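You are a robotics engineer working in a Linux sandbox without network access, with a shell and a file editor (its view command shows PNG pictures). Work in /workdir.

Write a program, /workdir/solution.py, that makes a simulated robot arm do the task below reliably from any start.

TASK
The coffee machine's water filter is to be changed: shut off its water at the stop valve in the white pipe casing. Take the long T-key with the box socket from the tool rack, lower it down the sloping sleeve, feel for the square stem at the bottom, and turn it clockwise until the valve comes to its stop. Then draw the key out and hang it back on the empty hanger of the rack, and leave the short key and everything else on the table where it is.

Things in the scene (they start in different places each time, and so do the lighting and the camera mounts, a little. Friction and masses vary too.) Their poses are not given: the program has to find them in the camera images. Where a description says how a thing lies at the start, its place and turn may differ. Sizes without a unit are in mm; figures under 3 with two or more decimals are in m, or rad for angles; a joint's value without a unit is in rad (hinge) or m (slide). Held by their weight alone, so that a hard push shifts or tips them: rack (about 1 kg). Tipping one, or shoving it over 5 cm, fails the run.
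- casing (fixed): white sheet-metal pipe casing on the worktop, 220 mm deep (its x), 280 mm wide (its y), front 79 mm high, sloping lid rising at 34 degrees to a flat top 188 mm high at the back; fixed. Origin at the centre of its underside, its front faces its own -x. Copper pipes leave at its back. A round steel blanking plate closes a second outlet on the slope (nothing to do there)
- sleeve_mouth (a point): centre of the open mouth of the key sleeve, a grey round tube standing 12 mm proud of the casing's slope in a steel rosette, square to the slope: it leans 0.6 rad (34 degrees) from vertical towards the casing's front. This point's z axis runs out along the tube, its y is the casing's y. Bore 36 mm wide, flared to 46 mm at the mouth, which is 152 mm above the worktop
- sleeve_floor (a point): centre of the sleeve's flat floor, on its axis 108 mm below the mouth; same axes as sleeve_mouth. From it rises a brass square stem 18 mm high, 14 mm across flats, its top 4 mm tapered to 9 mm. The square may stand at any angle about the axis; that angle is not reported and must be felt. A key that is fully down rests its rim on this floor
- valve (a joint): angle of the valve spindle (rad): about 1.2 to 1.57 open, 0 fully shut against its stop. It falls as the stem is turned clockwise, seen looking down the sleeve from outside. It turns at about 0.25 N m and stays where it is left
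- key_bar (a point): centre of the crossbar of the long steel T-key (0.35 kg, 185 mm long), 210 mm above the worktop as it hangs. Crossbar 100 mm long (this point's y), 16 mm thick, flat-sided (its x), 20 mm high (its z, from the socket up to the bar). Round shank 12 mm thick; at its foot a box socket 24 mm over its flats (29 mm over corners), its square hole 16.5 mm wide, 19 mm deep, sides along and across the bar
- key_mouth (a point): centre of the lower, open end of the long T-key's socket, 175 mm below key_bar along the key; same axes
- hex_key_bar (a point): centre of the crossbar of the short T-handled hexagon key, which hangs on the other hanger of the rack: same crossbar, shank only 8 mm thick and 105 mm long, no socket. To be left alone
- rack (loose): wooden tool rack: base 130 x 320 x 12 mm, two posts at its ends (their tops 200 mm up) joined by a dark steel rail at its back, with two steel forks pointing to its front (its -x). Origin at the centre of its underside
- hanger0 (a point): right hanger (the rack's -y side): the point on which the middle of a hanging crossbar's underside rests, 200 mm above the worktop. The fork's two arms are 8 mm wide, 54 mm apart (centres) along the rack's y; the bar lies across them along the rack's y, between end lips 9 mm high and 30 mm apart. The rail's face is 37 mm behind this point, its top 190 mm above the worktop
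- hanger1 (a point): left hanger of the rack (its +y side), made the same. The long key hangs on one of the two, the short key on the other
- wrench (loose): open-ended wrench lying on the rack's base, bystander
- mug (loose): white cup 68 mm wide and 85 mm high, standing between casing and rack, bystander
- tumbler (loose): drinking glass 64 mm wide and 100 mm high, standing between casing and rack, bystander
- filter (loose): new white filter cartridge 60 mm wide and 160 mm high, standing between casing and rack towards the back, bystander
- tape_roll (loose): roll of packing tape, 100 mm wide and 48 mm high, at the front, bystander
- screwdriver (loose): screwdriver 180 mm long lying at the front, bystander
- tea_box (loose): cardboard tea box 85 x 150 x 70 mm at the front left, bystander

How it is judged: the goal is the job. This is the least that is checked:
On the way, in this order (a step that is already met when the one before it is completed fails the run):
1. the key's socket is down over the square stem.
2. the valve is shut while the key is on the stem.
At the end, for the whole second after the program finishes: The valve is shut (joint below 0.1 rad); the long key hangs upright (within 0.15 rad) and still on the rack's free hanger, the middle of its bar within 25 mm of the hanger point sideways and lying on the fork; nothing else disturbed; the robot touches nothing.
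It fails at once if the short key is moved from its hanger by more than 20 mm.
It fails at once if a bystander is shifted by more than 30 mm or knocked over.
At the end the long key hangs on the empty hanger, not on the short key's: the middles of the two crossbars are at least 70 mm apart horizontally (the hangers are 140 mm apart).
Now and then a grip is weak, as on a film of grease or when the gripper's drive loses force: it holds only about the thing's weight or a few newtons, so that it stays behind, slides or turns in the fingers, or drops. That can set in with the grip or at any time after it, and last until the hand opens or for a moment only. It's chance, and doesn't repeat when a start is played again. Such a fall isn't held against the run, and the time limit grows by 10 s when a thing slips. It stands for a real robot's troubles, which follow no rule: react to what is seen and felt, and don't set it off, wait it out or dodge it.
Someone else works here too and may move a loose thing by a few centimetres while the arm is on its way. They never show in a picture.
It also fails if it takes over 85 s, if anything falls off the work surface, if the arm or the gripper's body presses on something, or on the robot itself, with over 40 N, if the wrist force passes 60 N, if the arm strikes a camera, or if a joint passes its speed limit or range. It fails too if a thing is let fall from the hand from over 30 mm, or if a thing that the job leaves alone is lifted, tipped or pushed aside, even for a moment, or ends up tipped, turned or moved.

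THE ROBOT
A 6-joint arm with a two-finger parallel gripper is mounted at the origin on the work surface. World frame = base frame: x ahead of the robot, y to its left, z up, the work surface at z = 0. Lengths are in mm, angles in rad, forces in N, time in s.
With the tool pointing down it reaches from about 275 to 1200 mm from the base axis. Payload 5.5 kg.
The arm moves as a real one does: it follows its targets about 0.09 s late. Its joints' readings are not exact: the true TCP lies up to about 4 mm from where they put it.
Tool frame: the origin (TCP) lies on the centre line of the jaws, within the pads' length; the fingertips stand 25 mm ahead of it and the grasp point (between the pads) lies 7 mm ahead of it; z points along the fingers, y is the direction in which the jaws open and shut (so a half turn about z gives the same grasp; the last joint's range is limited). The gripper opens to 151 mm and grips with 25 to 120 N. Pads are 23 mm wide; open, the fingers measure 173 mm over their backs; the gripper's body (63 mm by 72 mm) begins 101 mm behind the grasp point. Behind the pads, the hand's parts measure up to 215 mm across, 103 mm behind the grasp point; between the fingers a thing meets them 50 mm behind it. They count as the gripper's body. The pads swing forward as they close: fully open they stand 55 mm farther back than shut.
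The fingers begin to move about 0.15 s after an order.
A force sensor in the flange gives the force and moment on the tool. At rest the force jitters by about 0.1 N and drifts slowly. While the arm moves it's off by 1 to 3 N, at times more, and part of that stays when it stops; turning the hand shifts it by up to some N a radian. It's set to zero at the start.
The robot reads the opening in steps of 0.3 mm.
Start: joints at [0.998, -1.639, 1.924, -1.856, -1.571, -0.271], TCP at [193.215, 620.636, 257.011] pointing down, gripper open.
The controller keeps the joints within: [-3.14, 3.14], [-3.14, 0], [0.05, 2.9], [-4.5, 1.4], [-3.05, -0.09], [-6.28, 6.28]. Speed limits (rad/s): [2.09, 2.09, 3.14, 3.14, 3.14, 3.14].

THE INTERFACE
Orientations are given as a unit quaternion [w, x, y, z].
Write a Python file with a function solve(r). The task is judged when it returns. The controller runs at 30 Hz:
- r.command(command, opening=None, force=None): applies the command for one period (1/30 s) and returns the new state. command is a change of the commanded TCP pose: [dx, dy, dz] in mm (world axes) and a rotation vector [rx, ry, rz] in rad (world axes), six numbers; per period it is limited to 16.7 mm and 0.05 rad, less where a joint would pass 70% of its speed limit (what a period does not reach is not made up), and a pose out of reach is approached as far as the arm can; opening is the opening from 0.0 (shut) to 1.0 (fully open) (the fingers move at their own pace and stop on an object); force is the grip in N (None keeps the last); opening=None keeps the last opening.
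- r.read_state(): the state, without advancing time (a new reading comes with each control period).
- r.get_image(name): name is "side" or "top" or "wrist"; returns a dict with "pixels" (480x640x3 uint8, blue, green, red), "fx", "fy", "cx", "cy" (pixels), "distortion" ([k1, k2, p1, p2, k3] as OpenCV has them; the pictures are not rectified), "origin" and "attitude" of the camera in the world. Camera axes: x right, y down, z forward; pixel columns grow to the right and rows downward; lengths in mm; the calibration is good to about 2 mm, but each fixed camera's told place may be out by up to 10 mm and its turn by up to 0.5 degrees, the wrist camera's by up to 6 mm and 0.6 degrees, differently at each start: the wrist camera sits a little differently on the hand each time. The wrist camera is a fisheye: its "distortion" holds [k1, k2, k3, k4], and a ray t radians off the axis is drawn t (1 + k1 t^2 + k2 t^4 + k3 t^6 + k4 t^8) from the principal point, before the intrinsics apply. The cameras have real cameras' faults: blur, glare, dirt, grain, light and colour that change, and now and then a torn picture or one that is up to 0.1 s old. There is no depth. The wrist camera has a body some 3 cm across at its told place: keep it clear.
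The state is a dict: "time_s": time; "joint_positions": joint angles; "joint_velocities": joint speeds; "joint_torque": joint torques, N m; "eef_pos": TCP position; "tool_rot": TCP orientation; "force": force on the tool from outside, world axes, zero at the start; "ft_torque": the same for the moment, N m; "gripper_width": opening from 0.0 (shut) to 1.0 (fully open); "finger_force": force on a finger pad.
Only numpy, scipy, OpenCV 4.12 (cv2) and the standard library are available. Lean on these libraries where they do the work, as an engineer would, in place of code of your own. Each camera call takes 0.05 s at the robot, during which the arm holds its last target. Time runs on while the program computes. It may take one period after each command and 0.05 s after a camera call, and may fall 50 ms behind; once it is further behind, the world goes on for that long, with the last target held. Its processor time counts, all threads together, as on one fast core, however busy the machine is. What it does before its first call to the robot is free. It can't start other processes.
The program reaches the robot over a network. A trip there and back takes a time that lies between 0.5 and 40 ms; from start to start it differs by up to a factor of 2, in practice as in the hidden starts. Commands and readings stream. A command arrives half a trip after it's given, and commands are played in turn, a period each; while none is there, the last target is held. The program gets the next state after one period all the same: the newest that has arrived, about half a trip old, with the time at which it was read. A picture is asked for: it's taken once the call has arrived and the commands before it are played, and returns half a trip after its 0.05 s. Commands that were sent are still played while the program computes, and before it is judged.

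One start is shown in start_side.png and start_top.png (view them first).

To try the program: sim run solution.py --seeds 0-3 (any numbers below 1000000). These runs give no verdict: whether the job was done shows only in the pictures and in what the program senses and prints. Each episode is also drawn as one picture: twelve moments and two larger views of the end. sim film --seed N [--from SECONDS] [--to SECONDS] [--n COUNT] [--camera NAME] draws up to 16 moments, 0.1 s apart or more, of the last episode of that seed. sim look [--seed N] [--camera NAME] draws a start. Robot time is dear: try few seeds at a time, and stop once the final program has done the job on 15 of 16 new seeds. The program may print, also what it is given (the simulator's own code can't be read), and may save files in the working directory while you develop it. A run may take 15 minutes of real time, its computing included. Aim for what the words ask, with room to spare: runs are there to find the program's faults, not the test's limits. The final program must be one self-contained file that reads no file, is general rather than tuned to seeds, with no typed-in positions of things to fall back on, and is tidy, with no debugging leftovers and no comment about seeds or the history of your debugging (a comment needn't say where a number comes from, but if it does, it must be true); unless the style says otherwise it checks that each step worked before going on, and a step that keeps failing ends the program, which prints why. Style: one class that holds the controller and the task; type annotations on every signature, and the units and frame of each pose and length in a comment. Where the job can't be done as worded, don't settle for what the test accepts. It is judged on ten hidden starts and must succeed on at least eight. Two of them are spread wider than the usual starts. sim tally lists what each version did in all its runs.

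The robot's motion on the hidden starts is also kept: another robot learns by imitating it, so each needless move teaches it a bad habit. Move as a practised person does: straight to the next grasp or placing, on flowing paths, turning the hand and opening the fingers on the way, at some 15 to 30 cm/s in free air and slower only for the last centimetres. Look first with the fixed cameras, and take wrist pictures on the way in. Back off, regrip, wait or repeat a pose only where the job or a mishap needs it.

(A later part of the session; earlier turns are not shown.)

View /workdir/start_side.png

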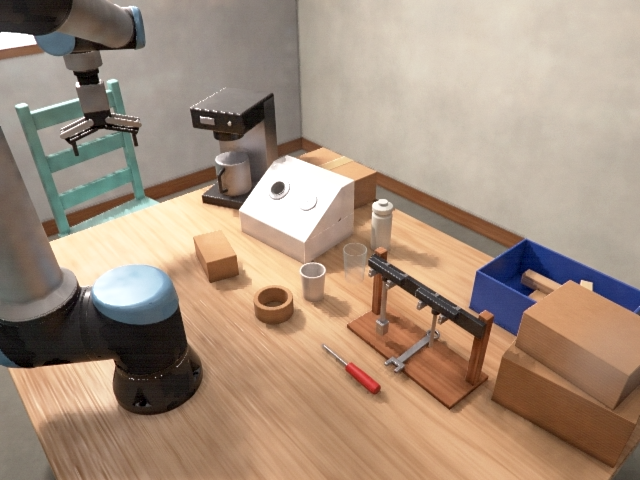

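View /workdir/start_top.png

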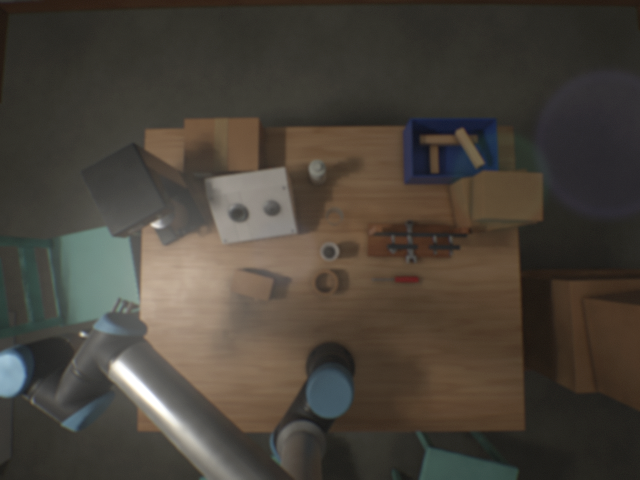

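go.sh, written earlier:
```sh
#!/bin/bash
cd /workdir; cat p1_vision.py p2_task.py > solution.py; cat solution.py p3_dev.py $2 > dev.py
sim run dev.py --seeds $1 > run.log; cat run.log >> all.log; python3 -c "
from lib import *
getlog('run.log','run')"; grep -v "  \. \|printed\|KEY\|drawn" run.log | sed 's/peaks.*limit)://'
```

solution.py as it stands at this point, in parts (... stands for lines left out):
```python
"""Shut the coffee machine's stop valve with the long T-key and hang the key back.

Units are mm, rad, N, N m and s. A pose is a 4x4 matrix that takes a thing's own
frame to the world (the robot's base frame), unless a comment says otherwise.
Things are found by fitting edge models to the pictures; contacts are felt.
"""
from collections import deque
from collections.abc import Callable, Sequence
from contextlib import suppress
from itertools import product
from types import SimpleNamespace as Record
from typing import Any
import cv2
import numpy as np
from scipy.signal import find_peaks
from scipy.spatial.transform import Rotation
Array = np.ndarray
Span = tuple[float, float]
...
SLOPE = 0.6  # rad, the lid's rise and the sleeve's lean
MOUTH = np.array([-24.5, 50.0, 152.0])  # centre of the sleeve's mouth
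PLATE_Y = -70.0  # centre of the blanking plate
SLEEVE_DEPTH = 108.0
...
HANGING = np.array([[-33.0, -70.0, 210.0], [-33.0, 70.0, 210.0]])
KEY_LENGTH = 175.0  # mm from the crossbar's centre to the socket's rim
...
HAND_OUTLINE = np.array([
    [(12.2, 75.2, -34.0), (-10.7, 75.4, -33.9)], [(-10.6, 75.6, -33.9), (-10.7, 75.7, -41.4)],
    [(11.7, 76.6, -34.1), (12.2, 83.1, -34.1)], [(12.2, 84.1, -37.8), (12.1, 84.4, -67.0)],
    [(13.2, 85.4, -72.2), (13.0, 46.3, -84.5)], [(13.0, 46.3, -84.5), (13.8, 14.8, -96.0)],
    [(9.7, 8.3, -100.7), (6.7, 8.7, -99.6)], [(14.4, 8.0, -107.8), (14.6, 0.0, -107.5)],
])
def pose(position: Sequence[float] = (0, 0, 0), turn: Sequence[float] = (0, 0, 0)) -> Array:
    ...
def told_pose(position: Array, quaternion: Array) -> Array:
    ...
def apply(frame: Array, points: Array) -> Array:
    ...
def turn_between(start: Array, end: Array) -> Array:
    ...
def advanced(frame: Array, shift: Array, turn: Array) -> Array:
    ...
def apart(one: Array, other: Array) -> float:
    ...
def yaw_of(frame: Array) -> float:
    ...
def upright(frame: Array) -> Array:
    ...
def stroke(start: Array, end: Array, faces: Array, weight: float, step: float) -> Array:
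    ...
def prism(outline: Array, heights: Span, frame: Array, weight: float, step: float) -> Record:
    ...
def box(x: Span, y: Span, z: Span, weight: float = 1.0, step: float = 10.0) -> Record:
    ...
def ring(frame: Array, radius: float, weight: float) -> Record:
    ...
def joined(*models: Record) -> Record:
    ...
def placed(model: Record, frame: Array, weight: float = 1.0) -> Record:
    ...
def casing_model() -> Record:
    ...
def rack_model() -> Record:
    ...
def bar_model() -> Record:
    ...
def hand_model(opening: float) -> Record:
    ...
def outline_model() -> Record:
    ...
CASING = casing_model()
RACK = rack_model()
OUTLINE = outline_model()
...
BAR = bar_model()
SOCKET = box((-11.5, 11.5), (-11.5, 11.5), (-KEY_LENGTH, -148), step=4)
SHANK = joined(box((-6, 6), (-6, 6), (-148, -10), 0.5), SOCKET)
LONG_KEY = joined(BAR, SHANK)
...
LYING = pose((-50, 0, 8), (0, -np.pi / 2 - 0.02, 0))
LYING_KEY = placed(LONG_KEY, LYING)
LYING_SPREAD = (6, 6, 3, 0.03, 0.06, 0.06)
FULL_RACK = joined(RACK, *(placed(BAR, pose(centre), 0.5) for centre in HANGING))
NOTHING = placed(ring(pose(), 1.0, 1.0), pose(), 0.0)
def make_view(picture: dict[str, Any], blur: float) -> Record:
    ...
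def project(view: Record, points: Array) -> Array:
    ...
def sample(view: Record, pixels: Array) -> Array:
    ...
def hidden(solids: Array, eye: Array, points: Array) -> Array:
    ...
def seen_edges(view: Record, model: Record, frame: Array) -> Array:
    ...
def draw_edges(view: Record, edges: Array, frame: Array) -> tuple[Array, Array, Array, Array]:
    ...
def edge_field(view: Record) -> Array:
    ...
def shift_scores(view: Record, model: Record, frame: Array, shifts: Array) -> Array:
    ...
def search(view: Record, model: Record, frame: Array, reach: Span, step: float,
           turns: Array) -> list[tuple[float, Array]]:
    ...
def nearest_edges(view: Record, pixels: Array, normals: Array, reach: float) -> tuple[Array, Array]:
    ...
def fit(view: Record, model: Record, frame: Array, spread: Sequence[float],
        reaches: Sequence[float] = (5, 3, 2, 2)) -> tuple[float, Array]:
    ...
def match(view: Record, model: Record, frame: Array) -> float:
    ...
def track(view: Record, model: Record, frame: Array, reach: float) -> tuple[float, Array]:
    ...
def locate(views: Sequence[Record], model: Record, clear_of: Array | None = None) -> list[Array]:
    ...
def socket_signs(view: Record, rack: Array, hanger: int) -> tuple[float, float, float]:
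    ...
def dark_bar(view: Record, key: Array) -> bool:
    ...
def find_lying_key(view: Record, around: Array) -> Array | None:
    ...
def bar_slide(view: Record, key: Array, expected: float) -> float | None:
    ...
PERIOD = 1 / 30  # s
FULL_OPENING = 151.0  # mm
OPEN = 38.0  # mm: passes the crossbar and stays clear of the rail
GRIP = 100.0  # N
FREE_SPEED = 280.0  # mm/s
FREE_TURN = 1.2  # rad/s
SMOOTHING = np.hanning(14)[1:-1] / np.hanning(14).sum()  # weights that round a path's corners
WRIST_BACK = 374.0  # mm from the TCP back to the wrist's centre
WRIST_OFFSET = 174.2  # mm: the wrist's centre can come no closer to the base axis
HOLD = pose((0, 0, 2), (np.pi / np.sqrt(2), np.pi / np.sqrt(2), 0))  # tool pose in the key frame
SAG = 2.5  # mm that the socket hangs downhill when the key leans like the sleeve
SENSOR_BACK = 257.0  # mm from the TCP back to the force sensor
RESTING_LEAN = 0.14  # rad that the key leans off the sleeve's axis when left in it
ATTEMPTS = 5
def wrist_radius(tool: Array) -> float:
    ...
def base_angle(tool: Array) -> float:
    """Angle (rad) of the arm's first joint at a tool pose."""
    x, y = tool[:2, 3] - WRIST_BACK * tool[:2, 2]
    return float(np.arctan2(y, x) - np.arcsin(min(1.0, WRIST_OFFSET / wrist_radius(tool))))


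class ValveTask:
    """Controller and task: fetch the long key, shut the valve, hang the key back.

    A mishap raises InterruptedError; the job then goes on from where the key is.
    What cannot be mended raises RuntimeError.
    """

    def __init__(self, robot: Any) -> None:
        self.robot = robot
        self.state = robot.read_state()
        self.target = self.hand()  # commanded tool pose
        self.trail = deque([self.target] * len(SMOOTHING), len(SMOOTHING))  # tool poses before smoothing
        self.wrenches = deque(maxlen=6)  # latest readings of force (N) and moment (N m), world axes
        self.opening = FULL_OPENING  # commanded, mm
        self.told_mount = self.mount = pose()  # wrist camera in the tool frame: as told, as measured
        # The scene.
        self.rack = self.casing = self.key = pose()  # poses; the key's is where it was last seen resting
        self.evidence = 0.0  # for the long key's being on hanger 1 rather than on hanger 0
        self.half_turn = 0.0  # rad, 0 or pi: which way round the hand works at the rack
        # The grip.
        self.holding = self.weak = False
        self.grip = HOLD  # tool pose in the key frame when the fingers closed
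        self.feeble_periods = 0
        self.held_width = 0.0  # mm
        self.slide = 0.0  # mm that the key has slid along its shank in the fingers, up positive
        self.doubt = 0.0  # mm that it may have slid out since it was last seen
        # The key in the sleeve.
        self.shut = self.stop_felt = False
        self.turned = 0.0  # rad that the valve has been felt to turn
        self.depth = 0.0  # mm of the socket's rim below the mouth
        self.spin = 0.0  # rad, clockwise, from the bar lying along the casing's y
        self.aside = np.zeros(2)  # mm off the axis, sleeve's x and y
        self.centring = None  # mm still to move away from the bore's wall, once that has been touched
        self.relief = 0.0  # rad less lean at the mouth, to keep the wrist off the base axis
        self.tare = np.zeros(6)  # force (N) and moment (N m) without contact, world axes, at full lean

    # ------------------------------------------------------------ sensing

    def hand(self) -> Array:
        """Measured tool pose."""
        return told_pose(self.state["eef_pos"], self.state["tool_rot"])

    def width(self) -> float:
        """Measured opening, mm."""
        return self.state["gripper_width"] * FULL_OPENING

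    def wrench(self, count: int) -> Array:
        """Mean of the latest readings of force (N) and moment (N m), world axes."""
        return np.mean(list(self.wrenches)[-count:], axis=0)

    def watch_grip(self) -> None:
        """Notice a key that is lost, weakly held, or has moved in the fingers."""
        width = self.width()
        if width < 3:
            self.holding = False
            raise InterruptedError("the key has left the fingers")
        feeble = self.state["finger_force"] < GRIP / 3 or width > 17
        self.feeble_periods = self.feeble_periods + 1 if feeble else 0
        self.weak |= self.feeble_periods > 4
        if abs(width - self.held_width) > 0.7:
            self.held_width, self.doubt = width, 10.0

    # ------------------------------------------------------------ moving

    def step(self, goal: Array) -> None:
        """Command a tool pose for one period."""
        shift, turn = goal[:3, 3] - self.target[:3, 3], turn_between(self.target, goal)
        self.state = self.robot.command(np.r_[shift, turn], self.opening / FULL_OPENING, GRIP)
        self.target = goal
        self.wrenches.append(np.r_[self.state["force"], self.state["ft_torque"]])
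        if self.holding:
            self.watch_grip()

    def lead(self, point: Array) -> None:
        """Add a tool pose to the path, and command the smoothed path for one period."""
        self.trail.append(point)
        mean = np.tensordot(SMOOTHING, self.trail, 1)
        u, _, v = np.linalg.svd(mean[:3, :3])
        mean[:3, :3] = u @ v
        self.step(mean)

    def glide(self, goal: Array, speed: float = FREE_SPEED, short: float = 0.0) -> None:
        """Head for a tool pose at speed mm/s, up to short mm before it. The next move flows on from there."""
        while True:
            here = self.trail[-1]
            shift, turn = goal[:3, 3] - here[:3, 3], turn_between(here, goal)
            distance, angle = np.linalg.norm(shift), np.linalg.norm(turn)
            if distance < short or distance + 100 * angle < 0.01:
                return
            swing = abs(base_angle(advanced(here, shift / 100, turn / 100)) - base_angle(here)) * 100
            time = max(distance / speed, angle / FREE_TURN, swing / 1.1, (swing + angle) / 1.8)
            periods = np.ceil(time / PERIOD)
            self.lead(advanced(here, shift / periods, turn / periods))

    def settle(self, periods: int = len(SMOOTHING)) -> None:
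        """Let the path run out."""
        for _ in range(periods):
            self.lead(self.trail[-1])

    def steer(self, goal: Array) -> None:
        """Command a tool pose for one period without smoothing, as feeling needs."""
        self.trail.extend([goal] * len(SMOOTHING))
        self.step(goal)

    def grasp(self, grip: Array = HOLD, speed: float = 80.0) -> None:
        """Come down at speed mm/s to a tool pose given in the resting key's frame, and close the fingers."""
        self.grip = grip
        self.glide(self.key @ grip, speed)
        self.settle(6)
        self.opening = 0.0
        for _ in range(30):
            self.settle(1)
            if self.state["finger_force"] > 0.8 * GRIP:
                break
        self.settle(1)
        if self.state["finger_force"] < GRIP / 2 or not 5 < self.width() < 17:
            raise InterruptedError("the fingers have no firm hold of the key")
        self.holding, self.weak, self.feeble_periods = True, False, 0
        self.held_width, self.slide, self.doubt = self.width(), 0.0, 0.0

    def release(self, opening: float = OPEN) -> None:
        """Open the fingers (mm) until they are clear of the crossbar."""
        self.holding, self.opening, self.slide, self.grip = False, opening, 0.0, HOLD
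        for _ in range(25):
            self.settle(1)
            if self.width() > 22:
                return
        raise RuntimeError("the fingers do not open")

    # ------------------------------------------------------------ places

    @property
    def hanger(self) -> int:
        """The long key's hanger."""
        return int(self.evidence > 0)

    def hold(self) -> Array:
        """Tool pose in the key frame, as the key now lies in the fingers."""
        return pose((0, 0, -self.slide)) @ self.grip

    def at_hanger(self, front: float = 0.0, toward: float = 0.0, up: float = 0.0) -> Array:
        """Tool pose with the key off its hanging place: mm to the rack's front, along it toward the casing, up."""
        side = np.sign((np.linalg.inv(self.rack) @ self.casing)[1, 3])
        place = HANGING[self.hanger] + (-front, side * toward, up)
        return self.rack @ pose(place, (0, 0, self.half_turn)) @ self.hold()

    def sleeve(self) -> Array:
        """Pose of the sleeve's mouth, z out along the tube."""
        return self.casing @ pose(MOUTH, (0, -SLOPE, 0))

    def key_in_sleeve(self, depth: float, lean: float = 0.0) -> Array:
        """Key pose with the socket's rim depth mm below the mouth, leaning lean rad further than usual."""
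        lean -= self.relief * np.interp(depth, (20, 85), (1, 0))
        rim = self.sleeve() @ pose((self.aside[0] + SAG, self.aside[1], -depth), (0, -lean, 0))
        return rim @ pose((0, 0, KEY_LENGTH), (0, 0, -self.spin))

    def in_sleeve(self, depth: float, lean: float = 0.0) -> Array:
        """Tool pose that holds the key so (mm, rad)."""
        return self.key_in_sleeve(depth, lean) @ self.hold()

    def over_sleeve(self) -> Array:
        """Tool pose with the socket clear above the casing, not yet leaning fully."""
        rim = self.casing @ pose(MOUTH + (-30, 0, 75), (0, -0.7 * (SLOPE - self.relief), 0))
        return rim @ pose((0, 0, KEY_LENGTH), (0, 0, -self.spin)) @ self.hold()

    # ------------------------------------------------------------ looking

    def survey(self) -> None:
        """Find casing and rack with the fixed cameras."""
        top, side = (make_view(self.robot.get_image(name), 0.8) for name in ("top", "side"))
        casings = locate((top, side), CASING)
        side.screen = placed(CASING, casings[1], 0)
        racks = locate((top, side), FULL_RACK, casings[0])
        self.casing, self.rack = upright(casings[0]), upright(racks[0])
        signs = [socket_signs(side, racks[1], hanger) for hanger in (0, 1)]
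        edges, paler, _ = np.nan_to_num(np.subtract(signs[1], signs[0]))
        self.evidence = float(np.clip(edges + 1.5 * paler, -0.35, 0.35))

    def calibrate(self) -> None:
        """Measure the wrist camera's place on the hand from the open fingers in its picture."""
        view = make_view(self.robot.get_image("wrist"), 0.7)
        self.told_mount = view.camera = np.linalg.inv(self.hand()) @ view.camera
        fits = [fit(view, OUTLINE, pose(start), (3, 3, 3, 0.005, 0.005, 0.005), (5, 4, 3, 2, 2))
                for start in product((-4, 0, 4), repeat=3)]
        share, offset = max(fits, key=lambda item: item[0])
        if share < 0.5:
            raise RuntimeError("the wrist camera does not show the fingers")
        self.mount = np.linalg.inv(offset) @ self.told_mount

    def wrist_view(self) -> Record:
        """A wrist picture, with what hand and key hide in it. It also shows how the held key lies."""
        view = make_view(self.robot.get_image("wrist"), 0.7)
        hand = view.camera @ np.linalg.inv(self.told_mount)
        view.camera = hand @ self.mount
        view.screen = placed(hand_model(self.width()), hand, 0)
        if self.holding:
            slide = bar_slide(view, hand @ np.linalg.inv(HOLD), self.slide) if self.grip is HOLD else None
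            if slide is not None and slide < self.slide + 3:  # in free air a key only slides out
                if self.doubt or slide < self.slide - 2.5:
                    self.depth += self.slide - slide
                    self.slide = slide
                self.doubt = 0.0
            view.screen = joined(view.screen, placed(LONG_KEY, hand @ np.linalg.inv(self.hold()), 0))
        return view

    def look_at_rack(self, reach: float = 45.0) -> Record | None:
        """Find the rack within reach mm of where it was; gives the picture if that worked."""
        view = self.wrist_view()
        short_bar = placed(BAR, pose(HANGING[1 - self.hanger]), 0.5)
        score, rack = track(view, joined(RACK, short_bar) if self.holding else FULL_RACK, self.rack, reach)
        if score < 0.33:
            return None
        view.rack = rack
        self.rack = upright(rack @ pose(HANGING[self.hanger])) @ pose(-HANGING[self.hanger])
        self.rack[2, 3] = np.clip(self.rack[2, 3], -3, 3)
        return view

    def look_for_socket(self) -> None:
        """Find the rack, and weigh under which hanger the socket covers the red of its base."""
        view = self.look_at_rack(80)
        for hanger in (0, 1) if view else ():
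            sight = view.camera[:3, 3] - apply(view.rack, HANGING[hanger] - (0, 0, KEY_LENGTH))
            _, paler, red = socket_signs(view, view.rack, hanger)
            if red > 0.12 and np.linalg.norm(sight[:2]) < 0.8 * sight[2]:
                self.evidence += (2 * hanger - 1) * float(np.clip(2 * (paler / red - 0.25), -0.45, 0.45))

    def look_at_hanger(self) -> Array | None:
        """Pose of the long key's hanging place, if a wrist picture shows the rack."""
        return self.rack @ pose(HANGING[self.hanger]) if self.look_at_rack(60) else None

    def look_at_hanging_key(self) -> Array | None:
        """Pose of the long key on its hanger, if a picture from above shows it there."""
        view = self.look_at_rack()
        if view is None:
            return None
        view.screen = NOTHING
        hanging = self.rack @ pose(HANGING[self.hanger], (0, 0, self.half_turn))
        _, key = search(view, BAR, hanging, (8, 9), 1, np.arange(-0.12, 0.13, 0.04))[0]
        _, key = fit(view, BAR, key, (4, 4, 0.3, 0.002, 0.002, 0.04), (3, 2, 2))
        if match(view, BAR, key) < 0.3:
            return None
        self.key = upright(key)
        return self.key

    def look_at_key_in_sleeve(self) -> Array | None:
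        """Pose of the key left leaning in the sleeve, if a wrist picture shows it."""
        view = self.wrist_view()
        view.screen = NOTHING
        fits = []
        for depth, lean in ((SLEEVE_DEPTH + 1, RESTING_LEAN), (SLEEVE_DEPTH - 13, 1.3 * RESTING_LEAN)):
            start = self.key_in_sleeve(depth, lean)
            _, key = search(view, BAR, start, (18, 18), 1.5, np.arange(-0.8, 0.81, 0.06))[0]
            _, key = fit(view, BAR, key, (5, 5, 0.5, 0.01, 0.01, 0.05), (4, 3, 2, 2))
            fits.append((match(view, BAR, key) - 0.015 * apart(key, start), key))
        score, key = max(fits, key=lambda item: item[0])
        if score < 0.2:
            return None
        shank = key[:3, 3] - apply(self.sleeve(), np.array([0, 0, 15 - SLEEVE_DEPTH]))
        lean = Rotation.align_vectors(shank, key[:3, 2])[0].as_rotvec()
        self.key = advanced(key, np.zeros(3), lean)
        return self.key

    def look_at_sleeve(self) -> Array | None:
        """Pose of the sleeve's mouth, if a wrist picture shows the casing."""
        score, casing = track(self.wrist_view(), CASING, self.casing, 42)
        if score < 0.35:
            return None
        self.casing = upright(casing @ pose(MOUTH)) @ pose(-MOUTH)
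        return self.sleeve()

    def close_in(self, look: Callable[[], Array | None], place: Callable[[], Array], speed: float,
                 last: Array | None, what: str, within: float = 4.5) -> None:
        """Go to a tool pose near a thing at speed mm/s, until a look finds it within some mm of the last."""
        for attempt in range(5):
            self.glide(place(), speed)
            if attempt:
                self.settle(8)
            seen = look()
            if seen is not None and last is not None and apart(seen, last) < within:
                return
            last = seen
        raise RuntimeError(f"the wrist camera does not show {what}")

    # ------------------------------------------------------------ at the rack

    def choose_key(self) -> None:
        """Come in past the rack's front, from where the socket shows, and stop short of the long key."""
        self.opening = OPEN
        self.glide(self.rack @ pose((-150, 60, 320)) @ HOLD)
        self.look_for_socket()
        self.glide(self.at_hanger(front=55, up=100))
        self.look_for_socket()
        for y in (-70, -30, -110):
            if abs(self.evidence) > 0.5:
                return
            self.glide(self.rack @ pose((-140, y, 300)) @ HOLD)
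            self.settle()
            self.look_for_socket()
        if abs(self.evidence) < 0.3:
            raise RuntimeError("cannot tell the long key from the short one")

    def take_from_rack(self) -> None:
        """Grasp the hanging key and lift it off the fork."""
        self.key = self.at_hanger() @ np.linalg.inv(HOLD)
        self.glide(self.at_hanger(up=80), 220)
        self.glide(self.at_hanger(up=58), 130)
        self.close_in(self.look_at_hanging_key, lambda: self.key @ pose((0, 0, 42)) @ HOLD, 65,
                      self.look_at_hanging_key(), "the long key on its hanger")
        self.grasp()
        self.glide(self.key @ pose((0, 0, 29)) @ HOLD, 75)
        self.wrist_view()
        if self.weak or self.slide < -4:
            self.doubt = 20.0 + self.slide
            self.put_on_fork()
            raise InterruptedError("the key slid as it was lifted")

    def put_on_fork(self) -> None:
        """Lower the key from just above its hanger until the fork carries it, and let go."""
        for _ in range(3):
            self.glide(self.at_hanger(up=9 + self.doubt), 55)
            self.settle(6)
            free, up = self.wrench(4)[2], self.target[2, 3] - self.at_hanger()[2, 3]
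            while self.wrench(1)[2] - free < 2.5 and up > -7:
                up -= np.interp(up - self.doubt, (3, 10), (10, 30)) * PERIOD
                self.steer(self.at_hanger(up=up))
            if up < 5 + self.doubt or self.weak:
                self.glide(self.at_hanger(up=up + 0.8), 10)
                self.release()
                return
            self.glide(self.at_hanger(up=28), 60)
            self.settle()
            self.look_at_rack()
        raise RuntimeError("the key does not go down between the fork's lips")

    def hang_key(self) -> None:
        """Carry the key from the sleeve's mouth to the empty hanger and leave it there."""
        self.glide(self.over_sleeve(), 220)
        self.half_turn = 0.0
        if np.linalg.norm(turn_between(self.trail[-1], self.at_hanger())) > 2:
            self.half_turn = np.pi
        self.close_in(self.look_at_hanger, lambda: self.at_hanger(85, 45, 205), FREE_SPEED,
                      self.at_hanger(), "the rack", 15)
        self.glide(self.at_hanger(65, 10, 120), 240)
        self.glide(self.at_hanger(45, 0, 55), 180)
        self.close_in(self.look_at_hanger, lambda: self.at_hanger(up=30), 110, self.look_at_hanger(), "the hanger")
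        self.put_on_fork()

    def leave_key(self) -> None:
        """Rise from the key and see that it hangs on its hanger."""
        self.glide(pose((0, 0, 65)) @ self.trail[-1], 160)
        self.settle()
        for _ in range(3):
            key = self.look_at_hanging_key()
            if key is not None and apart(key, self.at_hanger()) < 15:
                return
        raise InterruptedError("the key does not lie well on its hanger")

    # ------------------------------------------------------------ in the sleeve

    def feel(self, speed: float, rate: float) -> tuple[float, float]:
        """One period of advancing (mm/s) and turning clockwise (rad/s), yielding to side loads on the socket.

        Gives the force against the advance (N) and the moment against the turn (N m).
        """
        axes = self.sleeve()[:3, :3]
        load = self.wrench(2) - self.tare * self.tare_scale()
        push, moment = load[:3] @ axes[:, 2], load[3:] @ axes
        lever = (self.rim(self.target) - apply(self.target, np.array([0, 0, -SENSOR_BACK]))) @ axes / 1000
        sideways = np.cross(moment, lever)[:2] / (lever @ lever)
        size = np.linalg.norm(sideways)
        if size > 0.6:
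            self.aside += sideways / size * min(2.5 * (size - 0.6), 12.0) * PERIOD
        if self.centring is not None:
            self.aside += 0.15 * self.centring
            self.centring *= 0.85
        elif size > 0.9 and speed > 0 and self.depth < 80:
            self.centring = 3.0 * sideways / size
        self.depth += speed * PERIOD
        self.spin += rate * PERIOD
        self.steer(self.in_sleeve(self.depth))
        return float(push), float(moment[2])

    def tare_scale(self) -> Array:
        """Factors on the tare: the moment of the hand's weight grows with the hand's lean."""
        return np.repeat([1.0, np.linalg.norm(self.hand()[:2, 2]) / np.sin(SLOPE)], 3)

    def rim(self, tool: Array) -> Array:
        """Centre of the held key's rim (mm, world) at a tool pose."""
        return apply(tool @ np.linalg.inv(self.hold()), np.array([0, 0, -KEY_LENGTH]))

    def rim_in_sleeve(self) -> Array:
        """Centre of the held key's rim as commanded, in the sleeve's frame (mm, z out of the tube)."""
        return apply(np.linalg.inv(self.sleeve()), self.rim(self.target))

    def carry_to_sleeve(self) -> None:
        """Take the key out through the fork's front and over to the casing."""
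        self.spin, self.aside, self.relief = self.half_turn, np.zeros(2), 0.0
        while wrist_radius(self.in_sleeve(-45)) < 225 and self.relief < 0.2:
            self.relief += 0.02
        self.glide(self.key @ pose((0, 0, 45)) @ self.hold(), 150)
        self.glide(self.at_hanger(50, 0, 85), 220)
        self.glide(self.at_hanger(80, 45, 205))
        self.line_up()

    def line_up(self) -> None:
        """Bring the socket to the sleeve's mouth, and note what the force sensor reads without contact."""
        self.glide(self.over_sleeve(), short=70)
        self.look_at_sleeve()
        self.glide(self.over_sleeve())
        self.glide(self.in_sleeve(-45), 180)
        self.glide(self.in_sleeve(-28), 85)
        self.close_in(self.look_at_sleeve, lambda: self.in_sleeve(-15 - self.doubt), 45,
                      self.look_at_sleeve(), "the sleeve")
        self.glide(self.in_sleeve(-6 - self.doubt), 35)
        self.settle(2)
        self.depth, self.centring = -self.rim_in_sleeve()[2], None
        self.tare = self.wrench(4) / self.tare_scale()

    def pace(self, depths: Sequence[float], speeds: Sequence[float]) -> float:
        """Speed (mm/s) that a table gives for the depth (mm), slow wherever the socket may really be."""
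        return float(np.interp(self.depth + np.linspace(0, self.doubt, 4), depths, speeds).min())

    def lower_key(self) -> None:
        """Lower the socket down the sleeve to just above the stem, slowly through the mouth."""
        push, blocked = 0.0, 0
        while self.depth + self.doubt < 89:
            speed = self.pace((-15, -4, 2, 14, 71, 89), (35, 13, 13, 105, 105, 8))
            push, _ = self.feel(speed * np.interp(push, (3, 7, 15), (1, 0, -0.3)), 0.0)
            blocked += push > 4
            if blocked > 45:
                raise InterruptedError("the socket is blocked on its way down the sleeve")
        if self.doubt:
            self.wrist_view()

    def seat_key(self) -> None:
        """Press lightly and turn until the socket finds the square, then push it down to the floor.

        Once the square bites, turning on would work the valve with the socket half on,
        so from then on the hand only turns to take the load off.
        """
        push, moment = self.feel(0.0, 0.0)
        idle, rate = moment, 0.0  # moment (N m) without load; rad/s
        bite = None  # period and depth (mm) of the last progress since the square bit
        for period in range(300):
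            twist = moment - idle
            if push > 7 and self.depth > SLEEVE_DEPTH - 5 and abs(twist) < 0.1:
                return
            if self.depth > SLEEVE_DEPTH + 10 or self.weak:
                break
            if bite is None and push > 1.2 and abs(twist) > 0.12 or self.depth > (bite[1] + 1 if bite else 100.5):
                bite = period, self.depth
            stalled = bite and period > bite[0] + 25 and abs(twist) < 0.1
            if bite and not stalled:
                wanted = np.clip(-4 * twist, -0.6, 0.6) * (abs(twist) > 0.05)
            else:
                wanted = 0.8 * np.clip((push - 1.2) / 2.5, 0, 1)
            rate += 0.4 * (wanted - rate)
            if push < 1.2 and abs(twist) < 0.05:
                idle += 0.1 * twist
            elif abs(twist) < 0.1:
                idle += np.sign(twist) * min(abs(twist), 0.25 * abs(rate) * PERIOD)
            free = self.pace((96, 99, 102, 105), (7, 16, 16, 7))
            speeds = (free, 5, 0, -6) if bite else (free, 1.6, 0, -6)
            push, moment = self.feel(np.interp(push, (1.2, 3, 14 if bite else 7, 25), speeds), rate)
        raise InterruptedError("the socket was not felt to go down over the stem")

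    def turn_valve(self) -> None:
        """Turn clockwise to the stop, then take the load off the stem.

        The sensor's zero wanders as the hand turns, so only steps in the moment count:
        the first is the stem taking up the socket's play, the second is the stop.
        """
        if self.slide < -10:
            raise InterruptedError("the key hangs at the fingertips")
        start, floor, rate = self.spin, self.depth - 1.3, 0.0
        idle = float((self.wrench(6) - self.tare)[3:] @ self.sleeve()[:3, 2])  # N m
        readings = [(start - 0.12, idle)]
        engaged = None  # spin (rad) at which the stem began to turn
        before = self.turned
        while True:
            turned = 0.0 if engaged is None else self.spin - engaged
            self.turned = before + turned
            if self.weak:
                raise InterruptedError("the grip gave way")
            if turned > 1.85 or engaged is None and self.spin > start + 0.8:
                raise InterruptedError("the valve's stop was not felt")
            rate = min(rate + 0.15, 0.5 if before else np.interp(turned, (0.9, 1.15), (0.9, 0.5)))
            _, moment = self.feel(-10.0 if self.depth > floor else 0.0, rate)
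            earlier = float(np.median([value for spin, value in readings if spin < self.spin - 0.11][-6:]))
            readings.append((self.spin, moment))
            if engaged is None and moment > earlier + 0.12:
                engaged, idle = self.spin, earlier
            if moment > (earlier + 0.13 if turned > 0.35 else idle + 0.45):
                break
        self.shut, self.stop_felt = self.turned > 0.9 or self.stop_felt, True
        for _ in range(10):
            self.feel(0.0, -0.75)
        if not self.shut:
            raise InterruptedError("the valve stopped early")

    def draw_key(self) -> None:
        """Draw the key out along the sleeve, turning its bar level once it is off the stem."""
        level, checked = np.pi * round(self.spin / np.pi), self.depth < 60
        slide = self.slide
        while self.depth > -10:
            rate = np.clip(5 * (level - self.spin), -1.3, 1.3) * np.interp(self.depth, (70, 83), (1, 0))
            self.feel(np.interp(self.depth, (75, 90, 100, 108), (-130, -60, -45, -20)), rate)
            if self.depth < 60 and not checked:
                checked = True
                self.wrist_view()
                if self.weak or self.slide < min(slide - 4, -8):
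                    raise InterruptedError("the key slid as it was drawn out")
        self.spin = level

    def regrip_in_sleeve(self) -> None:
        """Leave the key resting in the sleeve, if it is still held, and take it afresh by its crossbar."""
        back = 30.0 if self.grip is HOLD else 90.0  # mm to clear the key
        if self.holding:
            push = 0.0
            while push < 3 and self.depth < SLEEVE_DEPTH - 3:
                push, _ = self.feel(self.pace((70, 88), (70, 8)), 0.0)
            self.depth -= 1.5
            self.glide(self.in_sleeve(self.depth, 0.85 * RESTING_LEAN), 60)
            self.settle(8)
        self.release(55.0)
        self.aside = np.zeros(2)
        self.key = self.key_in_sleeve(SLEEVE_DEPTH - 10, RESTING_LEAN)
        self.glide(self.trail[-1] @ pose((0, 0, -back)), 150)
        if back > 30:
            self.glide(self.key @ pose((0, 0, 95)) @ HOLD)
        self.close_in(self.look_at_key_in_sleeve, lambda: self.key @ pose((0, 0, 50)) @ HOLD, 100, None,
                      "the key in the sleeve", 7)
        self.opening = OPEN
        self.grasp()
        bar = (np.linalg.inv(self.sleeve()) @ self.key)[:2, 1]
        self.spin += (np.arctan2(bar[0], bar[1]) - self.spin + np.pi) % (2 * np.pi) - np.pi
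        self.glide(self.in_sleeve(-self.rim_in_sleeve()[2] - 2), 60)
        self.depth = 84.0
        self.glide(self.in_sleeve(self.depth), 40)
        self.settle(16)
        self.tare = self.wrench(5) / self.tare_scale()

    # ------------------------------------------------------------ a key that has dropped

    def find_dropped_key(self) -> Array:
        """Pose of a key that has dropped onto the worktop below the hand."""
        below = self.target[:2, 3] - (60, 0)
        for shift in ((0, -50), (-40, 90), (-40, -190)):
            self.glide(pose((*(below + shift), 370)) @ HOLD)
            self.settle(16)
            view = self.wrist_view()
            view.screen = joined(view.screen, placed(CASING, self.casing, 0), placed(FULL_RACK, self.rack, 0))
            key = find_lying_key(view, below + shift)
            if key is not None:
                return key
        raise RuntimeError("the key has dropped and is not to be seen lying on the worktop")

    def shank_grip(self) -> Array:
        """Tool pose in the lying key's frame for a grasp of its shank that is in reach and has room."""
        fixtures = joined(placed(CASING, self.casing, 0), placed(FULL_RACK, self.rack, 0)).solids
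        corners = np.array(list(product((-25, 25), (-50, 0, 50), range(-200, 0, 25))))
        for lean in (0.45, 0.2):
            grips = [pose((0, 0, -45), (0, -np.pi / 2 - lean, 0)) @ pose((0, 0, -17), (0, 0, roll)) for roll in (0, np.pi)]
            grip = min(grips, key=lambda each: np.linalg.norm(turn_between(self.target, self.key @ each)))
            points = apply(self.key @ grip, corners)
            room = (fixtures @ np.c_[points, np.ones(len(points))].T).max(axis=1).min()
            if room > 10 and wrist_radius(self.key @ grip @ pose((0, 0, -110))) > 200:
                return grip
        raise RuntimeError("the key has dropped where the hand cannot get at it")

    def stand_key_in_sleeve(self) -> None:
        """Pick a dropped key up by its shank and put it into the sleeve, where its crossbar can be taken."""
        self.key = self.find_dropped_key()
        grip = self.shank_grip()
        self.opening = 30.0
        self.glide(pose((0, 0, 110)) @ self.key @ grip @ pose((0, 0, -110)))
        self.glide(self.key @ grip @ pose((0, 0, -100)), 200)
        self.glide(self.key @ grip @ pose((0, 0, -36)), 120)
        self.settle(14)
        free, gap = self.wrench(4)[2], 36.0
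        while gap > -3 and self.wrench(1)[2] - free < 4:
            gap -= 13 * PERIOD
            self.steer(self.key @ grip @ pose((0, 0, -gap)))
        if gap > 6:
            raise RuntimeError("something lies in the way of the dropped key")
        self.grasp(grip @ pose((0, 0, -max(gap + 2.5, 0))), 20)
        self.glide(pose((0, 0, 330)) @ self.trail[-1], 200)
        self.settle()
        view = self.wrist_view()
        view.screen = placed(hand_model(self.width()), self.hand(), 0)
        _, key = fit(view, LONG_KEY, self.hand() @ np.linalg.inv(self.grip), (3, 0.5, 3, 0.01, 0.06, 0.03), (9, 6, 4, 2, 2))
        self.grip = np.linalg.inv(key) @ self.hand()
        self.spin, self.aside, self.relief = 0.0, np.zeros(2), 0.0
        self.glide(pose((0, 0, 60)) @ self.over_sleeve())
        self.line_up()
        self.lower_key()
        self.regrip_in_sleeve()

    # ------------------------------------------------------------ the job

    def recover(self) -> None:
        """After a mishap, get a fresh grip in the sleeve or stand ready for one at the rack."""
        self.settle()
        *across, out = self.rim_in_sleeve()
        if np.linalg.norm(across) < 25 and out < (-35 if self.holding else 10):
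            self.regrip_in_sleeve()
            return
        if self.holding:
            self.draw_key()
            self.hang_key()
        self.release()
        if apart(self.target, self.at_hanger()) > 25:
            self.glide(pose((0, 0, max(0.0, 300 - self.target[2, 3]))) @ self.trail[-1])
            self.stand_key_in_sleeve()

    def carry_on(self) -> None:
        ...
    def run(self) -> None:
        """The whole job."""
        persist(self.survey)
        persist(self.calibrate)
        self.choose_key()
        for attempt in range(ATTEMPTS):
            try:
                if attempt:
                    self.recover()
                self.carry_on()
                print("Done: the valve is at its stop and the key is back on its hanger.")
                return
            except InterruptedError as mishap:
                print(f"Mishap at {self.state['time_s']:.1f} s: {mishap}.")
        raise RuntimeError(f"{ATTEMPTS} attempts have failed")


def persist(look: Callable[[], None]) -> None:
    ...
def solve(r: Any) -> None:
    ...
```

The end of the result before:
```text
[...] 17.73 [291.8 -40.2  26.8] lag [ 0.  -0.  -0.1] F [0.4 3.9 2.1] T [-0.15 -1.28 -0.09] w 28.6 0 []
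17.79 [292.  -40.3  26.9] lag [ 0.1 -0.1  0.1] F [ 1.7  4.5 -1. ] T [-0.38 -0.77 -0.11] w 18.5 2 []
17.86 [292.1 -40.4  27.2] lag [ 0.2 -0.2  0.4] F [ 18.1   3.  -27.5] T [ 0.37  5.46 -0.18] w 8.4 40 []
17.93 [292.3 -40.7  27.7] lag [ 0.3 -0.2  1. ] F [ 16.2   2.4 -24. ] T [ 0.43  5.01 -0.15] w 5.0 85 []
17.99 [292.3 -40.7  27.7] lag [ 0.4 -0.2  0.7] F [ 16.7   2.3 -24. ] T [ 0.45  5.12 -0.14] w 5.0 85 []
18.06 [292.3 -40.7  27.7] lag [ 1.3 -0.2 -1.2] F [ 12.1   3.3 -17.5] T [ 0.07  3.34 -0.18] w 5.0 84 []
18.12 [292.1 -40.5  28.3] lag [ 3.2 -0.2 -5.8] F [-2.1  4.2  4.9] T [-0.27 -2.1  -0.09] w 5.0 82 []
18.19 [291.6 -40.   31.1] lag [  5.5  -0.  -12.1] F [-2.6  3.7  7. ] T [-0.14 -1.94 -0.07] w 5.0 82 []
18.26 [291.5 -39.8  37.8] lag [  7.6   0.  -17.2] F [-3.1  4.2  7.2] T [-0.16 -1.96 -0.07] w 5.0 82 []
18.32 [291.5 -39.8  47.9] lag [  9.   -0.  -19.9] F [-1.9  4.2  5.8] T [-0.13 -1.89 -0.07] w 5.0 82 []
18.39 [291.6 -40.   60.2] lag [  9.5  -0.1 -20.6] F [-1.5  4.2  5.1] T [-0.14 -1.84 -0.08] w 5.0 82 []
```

```bash
cd /workdir && python3 - <<'E'
import pickle,numpy as np
np.set_printoptions(suppress=True,precision=2,linewidth=200)
d=pickle.load(open('data/run_16.pkl','rb'))
for l in d['log'][::3]:
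    if 'note' in l and 32<l['time_s']<42.5: print(round(l['time_s'],2),np.array(l['note'][:6]))
E
```

```text
33.52 [86.12 -0.02 -0.    0.    0.02 -0.  ]
33.62 [88.08 -0.02 -0.    0.    1.44  0.01]
33.72 [89.15 -0.02 -0.    0.    0.75 -0.01]
33.82 [89.43 -0.01 -0.    0.    9.09 -0.  ]
33.92 [89.26  0.05 -0.1  -0.03 15.6   0.  ]
34.02 [88.96  0.13 -0.3  -0.1  14.97  0.01]
34.12 [88.75  0.2  -0.42 -0.17 10.99  0.02]
34.22 [88.64  0.28 -0.48 -0.23  8.1  -0.01]
34.32 [88.62  0.36 -0.51 -0.31  7.08 -0.01]
34.42 [88.61  0.44 -0.53 -0.45  7.52 -0.02]
34.52 [88.6   0.52 -0.55 -0.66  7.   -0.03]
34.62 [88.61  0.6  -0.58 -0.87  6.93 -0.04]
34.72 [88.62  0.68 -0.62 -1.07  7.21 -0.06]
34.82 [88.6   0.76 -0.66 -1.24  7.18 -0.06]
34.92 [88.59  0.84 -0.69 -1.33  7.54 -0.08]
35.02 [88.58  0.92 -0.71 -1.39  6.66 -0.08]
35.12 [88.6   1.   -0.74 -1.49  7.02 -0.1 ]
35.22 [88.61  1.08 -0.78 -1.62  6.61 -0.11]
35.32 [88.62  1.16 -0.83 -1.67  6.53 -0.11]
35.42 [88.65  1.24 -0.9  -1.73  5.54 -0.13]
35.52 [88.71  1.32 -0.95 -1.77  5.2  -0.13]
35.62 [88.78  1.4  -0.97 -1.8   3.96 -0.16]
35.72 [89.19  1.46 -0.97 -1.79  1.42 -0.16]
35.82 [89.73  1.49 -0.97 -1.76  2.09 -0.18]
35.92 [90.19  1.51 -0.97 -1.65  1.91 -0.17]
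36.02 [90.6   1.54 -0.96 -1.47  2.8  -0.17]
36.12 [90.85  1.58 -0.97 -1.23  2.73 -0.17]
36.22 [91.11  1.63 -1.03 -0.95  3.1  -0.17]
36.32 [91.26  1.68 -1.14 -0.68  3.19 -0.19]
36.42 [91.42  1.75 -1.28 -0.42  2.86 -0.19]
36.52 [91.61  1.8  -1.44 -0.18  3.22 -0.19]
36.62 [91.76  1.86 -1.6   0.08  3.34 -0.2 ]
36.72 [91.9   1.93 -1.75  0.33  4.18 -0.2 ]
36.82 [92.    2.01 -1.88  0.54  5.73 -0.2 ]
36.92 [92.04  2.08 -1.99  0.68  6.39 -0.2 ]
37.02 [92.05  2.16 -2.06  0.76  7.11 -0.2 ]
37.12 [92.04  2.24 -2.09  0.8   7.   -0.23]
37.22 [92.04  2.32 -2.1   0.8   6.85 -0.24]
37.32 [92.07  2.4  -2.1   0.8   5.08 -0.25]
37.42 [92.16  2.48 -2.1   0.8   4.07 -0.25]
37.52 [92.3   2.56 -2.09  0.81  2.33 -0.24]
37.62 [92.63  2.61 -2.05  0.83  2.43 -0.25]
37.72 [92.95  2.65 -2.01  0.84  2.14 -0.24]
37.82 [93.45  2.68 -1.96  0.85  0.73 -0.24]
37.92 [94.15  2.69 -1.93  0.85  1.38 -0.27]
38.02 [94.81  2.7  -1.93  0.85  1.03 -0.26]
38.12 [95.51  2.7  -1.93  0.85  0.68 -0.24]
38.22 [96.21  2.7  -1.93  0.85  1.15 -0.24]
38.32 [97.05  2.7  -1.93  0.85  1.01 -0.24]
38.42 [98.16  2.7  -1.93  0.85  1.28 -0.24]
38.52 [99.54  2.7  -1.93  0.85  1.31 -0.26]
38.62 [101.05   2.71  -1.93   0.85   0.97  -0.27]
38.72 [102.64   2.71  -1.93   0.85   1.    -0.26]
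38.82 [103.91   2.71  -1.93   0.85   1.06  -0.27]
38.92 [104.83   2.71  -1.93   0.85   1.31  -0.28]
39.02 [105.54   2.71  -1.93   0.85   1.42  -0.26]
39.12 [106.23   2.71  -1.93   0.85   1.28  -0.27]
39.22 [106.91   2.71  -1.93   0.85   1.43  -0.26]
39.32 [106.92   2.71  -2.     0.79  18.09  -0.25]
39.42 [105.92   2.76  -2.52   0.49  27.78  -0.23]
39.52 [105.92   2.84  -2.73   0.39   5.48  -0.24]
39.62 [105.92   2.93  -2.72   0.4    1.1   -0.26]
39.72 [105.92   3.02  -2.7    0.42   0.65  -0.24]
39.82 [105.92   3.11  -2.51   0.48   0.49  -0.24]
39.92 [105.92   3.2   -2.16   0.44   0.39  -0.22]
40.02 [105.92   3.29  -1.85   0.3    1.45   0.05]
40.12 [105.92   3.38  -1.65   0.15   1.59   0.09]
40.22 [105.92   3.47  -1.52   0.02   2.02   0.1 ]
40.32 [105.92   3.56  -1.45  -0.09   2.82   0.12]
40.42 [105.92   3.65  -1.41  -0.19   3.17   0.12]
40.52 [105.92   3.74  -1.38  -0.31   2.77   0.14]
40.62 [105.92   3.83  -1.35  -0.45   2.77   0.12]
40.72 [105.92   3.92  -1.34  -0.6    3.11   0.16]
40.82 [105.92   4.01  -1.35  -0.75   4.09   0.18]
40.92 [105.92   4.1   -1.38  -0.91   3.75   0.17]
41.02 [105.92   4.19  -1.43  -1.06   4.03   0.19]
41.12 [105.92   4.27  -1.49  -1.2    4.47   0.21]
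41.22 [105.92   4.34  -1.58  -1.34   4.5    0.23]
41.32 [105.92   4.4   -1.68  -1.45   5.11   0.22]
41.42 [105.92   4.45  -1.79  -1.56   4.95   0.33]
41.52 [105.92   4.42  -1.9   -1.68   5.57   0.53]
41.62 [105.92   4.34  -1.98  -1.75   4.63   0.38]
41.72 [105.92   4.27  -2.    -1.76   3.15   0.17]
41.82 [105.04   4.22  -2.    -1.76   2.59  -0.02]
41.92 [101.8    4.22  -2.    -1.76   1.08  -0.09]
42.02 [97.49  4.22 -1.96 -1.75  0.35 -0.1 ]
42.12 [92.37  4.22 -1.91 -1.75  0.38 -0.1 ]
42.22 [86.28  4.22 -1.87 -1.74  0.11 -0.08]
42.32 [77.28  4.21 -1.77 -1.72  0.13 -0.1 ]
42.42 [64.63  4.12 -1.64 -1.69 -0.45 -0.11]
```

```bash
cd /workdir && sed -i 's/not 5 < self.width() < 17/not 3.5 < self.width() < 17/; s/if width < 3:/if width < 2.5:/; s/max(gap + 2.5, 0)/max(gap + 3.5, 0)/' p2_task.py && ./go.sh 21 inj_stay.py; ./go.sh 22 inj_turn.py; ./go.sh 15 inj_lift.py
```

```text
seed 21: ran (32.78 s, 0.71 s of it while the program computed)
   {'wrist_N': 23.65, 'joint_speed': 0.35}
    2.83 chosen -0.8
    4.96 grasp 12.06 102.16
    9.29 lined up -9.79 [0. 0. 2.]
    9.29 mouth slide 0.0 relief 0.0
    14.82 seated 106.02 1.15 [-1.84 -1.42] 
    17.66 shut 2.82 [-2.44 -2.16]
    INJECT 17.66
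    17.86 EVENT draw_key [14.58 38.59] [ 554. -181.  210.]
    17.89 EVENT draw_key [18.5   2.01] [ 554. -181.  211.]
    18.77 EVENT draw_key [16.54  0.  ] [ 531. -178.  246.]
    18.80 EVENT regrip_in_sleeve [11.21  0.  ] [ 531. -178.  246.]
    18.83 EVENT regrip_in_sleeve [5.89 0.  ] [ 531. -178.  246.]
    Mishap at 18.9 s: the key has left the fingers.
    22.49 grasp 12.9 99.79
    22.52 EVENT regrip_in_sleeve [12.9 99.8] [ 540. -184.  191.]
    30.56 put -5.83
    31.39 left [-0.01 -5.02] drift [-0.25 -0.02  0.33]
    Done: the valve is at its stop and the key is back on its hanger.
1 run
seed 22: ran (36.44 s, 0.54 s of it while the program computed)
   {'wrist_N': 20.53, 'joint_speed': 0.43}
    4.22 chosen 1.25
    6.32 grasp 12.06 102.03
    11.00 lined up -9.84 [0. 0. 2.]
    11.00 mouth slide 0.0 relief 0.0
    15.60 seated 110.32 0.0 [0.41 0.03] 
    INJECT 16.67
    16.87 EVENT turn_valve [14.58 37.15] [518. 323. 207.]
    16.90 EVENT turn_valve [17.66  1.35] [518. 323. 207.]
    Mishap at 17.0 s: the grip gave way.
    20.73 grasp 12.06 100.67
    20.77 EVENT regrip_in_sleeve [ 12.06 100.62] [500. 323. 194.]
    25.00 seated 109.9 0.89 [0. 0.] 
    27.17 shut 1.54 [-0.39  0.7 ]
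    34.22 put -0.82
    35.05 left [-0.22  1.75] drift [-0.19  0.15  0.33]
    Done: the valve is at its stop and the key is back on its hanger.
1 run
seed 15: ran (30.85 s, 0.47 s of it while the program computed)
   {'wrist_N': 29.52, 'joint_speed': 0.47}
    2.66 chosen 1.16
    4.78 grasp 12.06 101.97
    INJECT 4.78
    4.97 EVENT take_from_rack [13.74 61.02] [560. 222. 212.]
    5.01 EVENT take_from_rack [17.94  0.  ] [559. 221. 212.]
    5.04 EVENT take_from_rack [18.78  0.  ] [559. 221. 213.]
    5.80 EVENT put_on_fork [17.38  0.  ] [560. 221. 236.]
    5.83 EVENT put_on_fork [13.18 33.54] [560. 221. 235.]
    5.87 EVENT put_on_fork [ 9.25 73.87] [560. 221. 236.]
    5.90 EVENT put_on_fork [ 7.01 97.25] [561. 221. 236.]
    6.23 put 23.44
    Mishap at 6.2 s: the key slid as it was lifted.
    8.70 grasp 12.34 101.67
    8.73 EVENT take_from_rack [ 12.34 101.67] [560. 221. 211.]
    13.14 lined up -9.84 [0. 0. 2.]
    13.14 mouth slide 0.0 relief 0.0
    19.04 seated 112.02 0.8 [-0.64 -0.15] 
    21.81 shut 2.44 [-1.51  0.7 ]
    28.61 put -2.16
    29.44 left [-0.05 -2.29] drift [-0.26 -0.03  0.44]
    Done: the valve is at its stop and the key is back on its hanger.
1 run
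```

```bash
cd /workdir && sed -i 's/free < 2.5 and up > -7/free < 2.5 and up > -10/' p2_task.py && cat > inj_move.py <<'E'
def INJECT(T):
    done=set()
    def hook(o,f):
        p=getattr(T,'phase','')
        if p=='take_from_rack' and p not in done:
            done.add(p); print('INJECT',p); T.rack=pose((-18,28,0))@T.rack@pose(turn=(0,0,.1))
        if p=='draw_key' and p not in done:
            done.add(p); print('INJECT',p); T.rack=pose((30,-32,0))@T.rack@pose(turn=(0,0,-.12))
        return o,f
    return hook
E
./go.sh 23 inj_move.py; grep " \. " run.log; awk 'length>120{print FILENAME": "FNR": "length}' p1_vision.py p2_task.py; python3 -m pyflakes solution.py
```

```text
seed 23: ran (27.27 s, 0.43 s of it while the program computed)
   {'wrist_N': 15.75, 'joint_speed': 0.48}
    2.14 chosen 1.25
    INJECT take_from_rack
    4.72 grasp 12.06 102.19
    9.49 lined up -9.96 [0. 0. 2.]
    9.49 mouth slide 0.0 relief 0.0
    14.99 seated 108.59 -0.06 [-0. -0.] 
    17.59 shut 1.31 [ 0.38 -0.49]
    INJECT draw_key
    25.03 put -1.17
    25.87 left [0.38 0.77] drift [-0.25 -0.1   0.43]
    Done: the valve is at its stop and the key is back on its hanger.
1 run
    0.00  . survey 0.35 [522.9  288.52] [ 605.92 -248.91]
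    1.82  . evidence 0.8 [516.31 289.82]
    2.14  . evidence 1.25 [514.75 289.49]
    2.83  . look_at_hanging_key [494.26 366.16 209.93] slide 0.0 hand [485. 369. 288.]
    3.51  . look_at_hanging_key [494.48 365.97 209.53] slide 0.0 hand [481. 378. 261.]
    7.78  . look_at_sleeve [ 585.02 -188.45  150.27] slide 0.0 hand [466. -34. 398.]
    8.66  . look_at_sleeve [ 586.1  -185.47  149.46] slide 0.0 hand [ 468. -171.  345.]
    9.07  . look_at_sleeve [ 586.   -185.6   149.51] slide 0.0 hand [ 473. -171.  319.]
    21.14  . look_at_hanger [491.58 367.18 212.49] slide 0.0 hand [447. 233. 411.]
    21.66  . look_at_hanger [492.03 365.27 212.03] slide 0.0 hand [413. 328. 418.]
    22.54  . look_at_hanger [492.4  366.55 213.  ] slide 0.0 hand [431. 366. 317.]
    23.08  . look_at_hanger [496.2  366.86 211.43] slide 0.0 hand [463. 370. 260.]
    25.87  . look_at_hanging_key [495.53 366.2  208.46] slide 0.0 hand [496. 367. 277.]
p2_task.py: 680: 123
p2_task.py: 708: 124
```

```bash
cd /workdir && python3 - <<'E'
s=open('p2_task.py').read()
def rep(a,b):
    global s
    assert s.count(a)==1,a
    s=s.replace(a,b)
rep('''            grips = [pose((0, 0, -45), (0, -np.pi / 2 - lean, 0)) @ pose((0, 0, -17), (0, 0, roll)) for roll in (0, np.pi)]
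''','''            on_shank = pose((0, 0, -45), (0, -np.pi / 2 - lean, 0))
            grips = [on_shank @ pose((0, 0, -17), (0, 0, roll)) for roll in (0, np.pi)]
''')
a=s.index('    def stand_key_in_sleeve'); b=s.index('    # ------------------------------------------------------------ the job')
s=s[:a]+'''    def pick_up_key(self) -> None:
        """Take a dropped key by its shank, feeling for the worktop, and see how it lies in the fingers."""
        self.key = self.find_dropped_key()
        grip = self.shank_grip()
        self.opening = 30.0
        self.glide(pose((0, 0, 110)) @ self.key @ grip @ pose((0, 0, -110)))
        self.glide(self.key @ grip @ pose((0, 0, -100)), 200)
        gap = 36.0  # mm short of the grasp
        self.glide(self.key @ grip @ pose((0, 0, -gap)), 120)
        self.settle(14)
        free = self.wrench(4)[2]
        while gap > -3 and self.wrench(1)[2] - free < 4:
            gap -= 13 * PERIOD
            self.steer(self.key @ grip @ pose((0, 0, -gap)))
        if gap > 6:
            self.glide(self.key @ grip @ pose((0, 0, -100)), 120)
            self.settle()
            raise RuntimeError("something lies in the way of the dropped key")
        self.grasp(grip @ pose((0, 0, -max(gap + 3.5, 0))), 20)
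        self.glide(pose((0, 0, 330)) @ self.trail[-1], 200)
        self.settle()
        view = self.wrist_view()
        view.screen = placed(hand_model(self.width()), self.hand(), 0)
        expected = self.hand() @ np.linalg.inv(self.grip)
        _, key = fit(view, LONG_KEY, expected, (3, 0.5, 3, 0.01, 0.06, 0.03), (9, 6, 4, 2, 2))
        self.grip = np.linalg.inv(key) @ self.hand()

    def stand_key_in_sleeve(self) -> None:
        """Put a key held by its shank into the sleeve, and take it there by its crossbar."""
        self.spin, self.aside, self.relief = 0.0, np.zeros(2), 0.0
        self.glide(pose((0, 0, 60)) @ self.over_sleeve())
        self.line_up()
        self.lower_key()
        self.regrip_in_sleeve()

'''+s[b:]
rep('''            self.stand_key_in_sleeve()
''','''            self.pick_up_key()
            self.stand_key_in_sleeve()
''')
rep('''print("Done: the valve is at its stop and the key is back on its hanger.")''','''print(f"Done: the valve turned {self.turned:.2f} rad to its stop; the key is back on its hanger.")''')
rep('''        """Pose of a key that has dropped onto the worktop below the hand."""
        below = self.target[:2, 3] - (60, 0)
''','''        """Pose of a key that has dropped onto the worktop below the hand."""
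        below = self.target[:2, 3] - (60, 0)  # mm, world x and y
''')
rep('''        points = apply(self.key @ grip, corners)''','''        points = apply(self.key @ grip, hand_bounds)''') if False else None
rep('''range(-200, 0, 25))))
''','''range(-200, 0, 25))))  # mm, tool frame
''')
rep('''        side = np.sign((np.linalg.inv(self.rack) @ self.casing)[1, 3])
''','''        side = np.sign((np.linalg.inv(self.rack) @ self.casing)[1, 3])
''')
rep('''        push, blocked = 0.0, 0
''','''        push, blocked = 0.0, 0  # N, periods
''')
rep('''        start, floor, rate = self.spin, self.depth - 1.3, 0.0
''','''        start, floor, rate = self.spin, self.depth - 1.3, 0.0  # rad, mm of depth, rad/s
''')
rep('''        readings = [(start - 0.12, idle)]
''','''        readings = [(start - 0.12, idle)]  # spin (rad) and moment (N m)
''')
rep('''        level, checked = np.pi * round(self.spin / np.pi), self.depth < 60
        slide = self.slide
''','''        level, slide = np.pi * round(self.spin / np.pi), self.slide  # rad, mm
        checked = self.depth < 60
''')
rep('''            free, up = self.wrench(4)[2], self.target[2, 3] - self.at_hanger()[2, 3]
''','''            free, up = self.wrench(4)[2], self.target[2, 3] - self.at_hanger()[2, 3]  # N, mm
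''')
rep('''        self.centring = None  #''','''        self.centring: Array | None = None  #''')
open('p2_task.py','w').write(s)
s=open('p1_vision.py').read()
rep('''world (the robot's base frame), unless a comment says otherwise.
''','''world (the robot's base frame), unless a comment says otherwise.
In `frame @ pose(...)` the offset is in that frame; in `pose(...) @ frame` it is in the world.
''') if "world (the robot's base frame), unless a comment says otherwise.\n" in s else print('no')
open('p1_vision.py','w').write(s)
E
cat p1_vision.py p2_task.py > solution.py; awk 'length>120{print FILENAME": "FNR": "length}' solution.py; python3 -m pyflakes solution.py; python3 - <<'E'
import ast,re
src=open('/workdir/solution.py').read();t=ast.parse(src)
for n in ast.walk(t):
    if isinstance(n,ast.FunctionDef):
        if n.returns is None or any(a.annotation is None and a.arg!='self' for a in n.args.args): print('annot',n.name)
        if len(re.findall(r'\b'+n.name+r'\b',src))<2: print('unused',n.name)
for n in t.body:
    if isinstance(n,ast.Assign):
        for x in n.targets:
            if len(re.findall(r'\b'+x.id+r'\b',src))<2: print('unused',x.id)
print([n.name for n in t.body if isinstance(n,ast.ClassDef)],len(src.splitlines()))
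E
head -12 solution.py; grep -n -i "seed\|debug\|open(" solution.py
```

```text
unused __init__
['ValveTask'] 1142
"""Shut the coffee machine's stop valve with the long T-key and hang the key back.

Units are mm, rad, N, N m and s. A pose is a 4x4 matrix that takes a thing's own
frame to the world (the robot's base frame), unless a comment says otherwise.
In `frame @ pose(...)` the offset is in that frame; in `pose(...) @ frame` it is in the world.
Things are found by fitting edge models to the pictures; contacts are felt.
"""
from collections import deque
from collections.abc import Callable, Sequence
from contextlib import suppress
from itertools import product
from types import SimpleNamespace as Record
```

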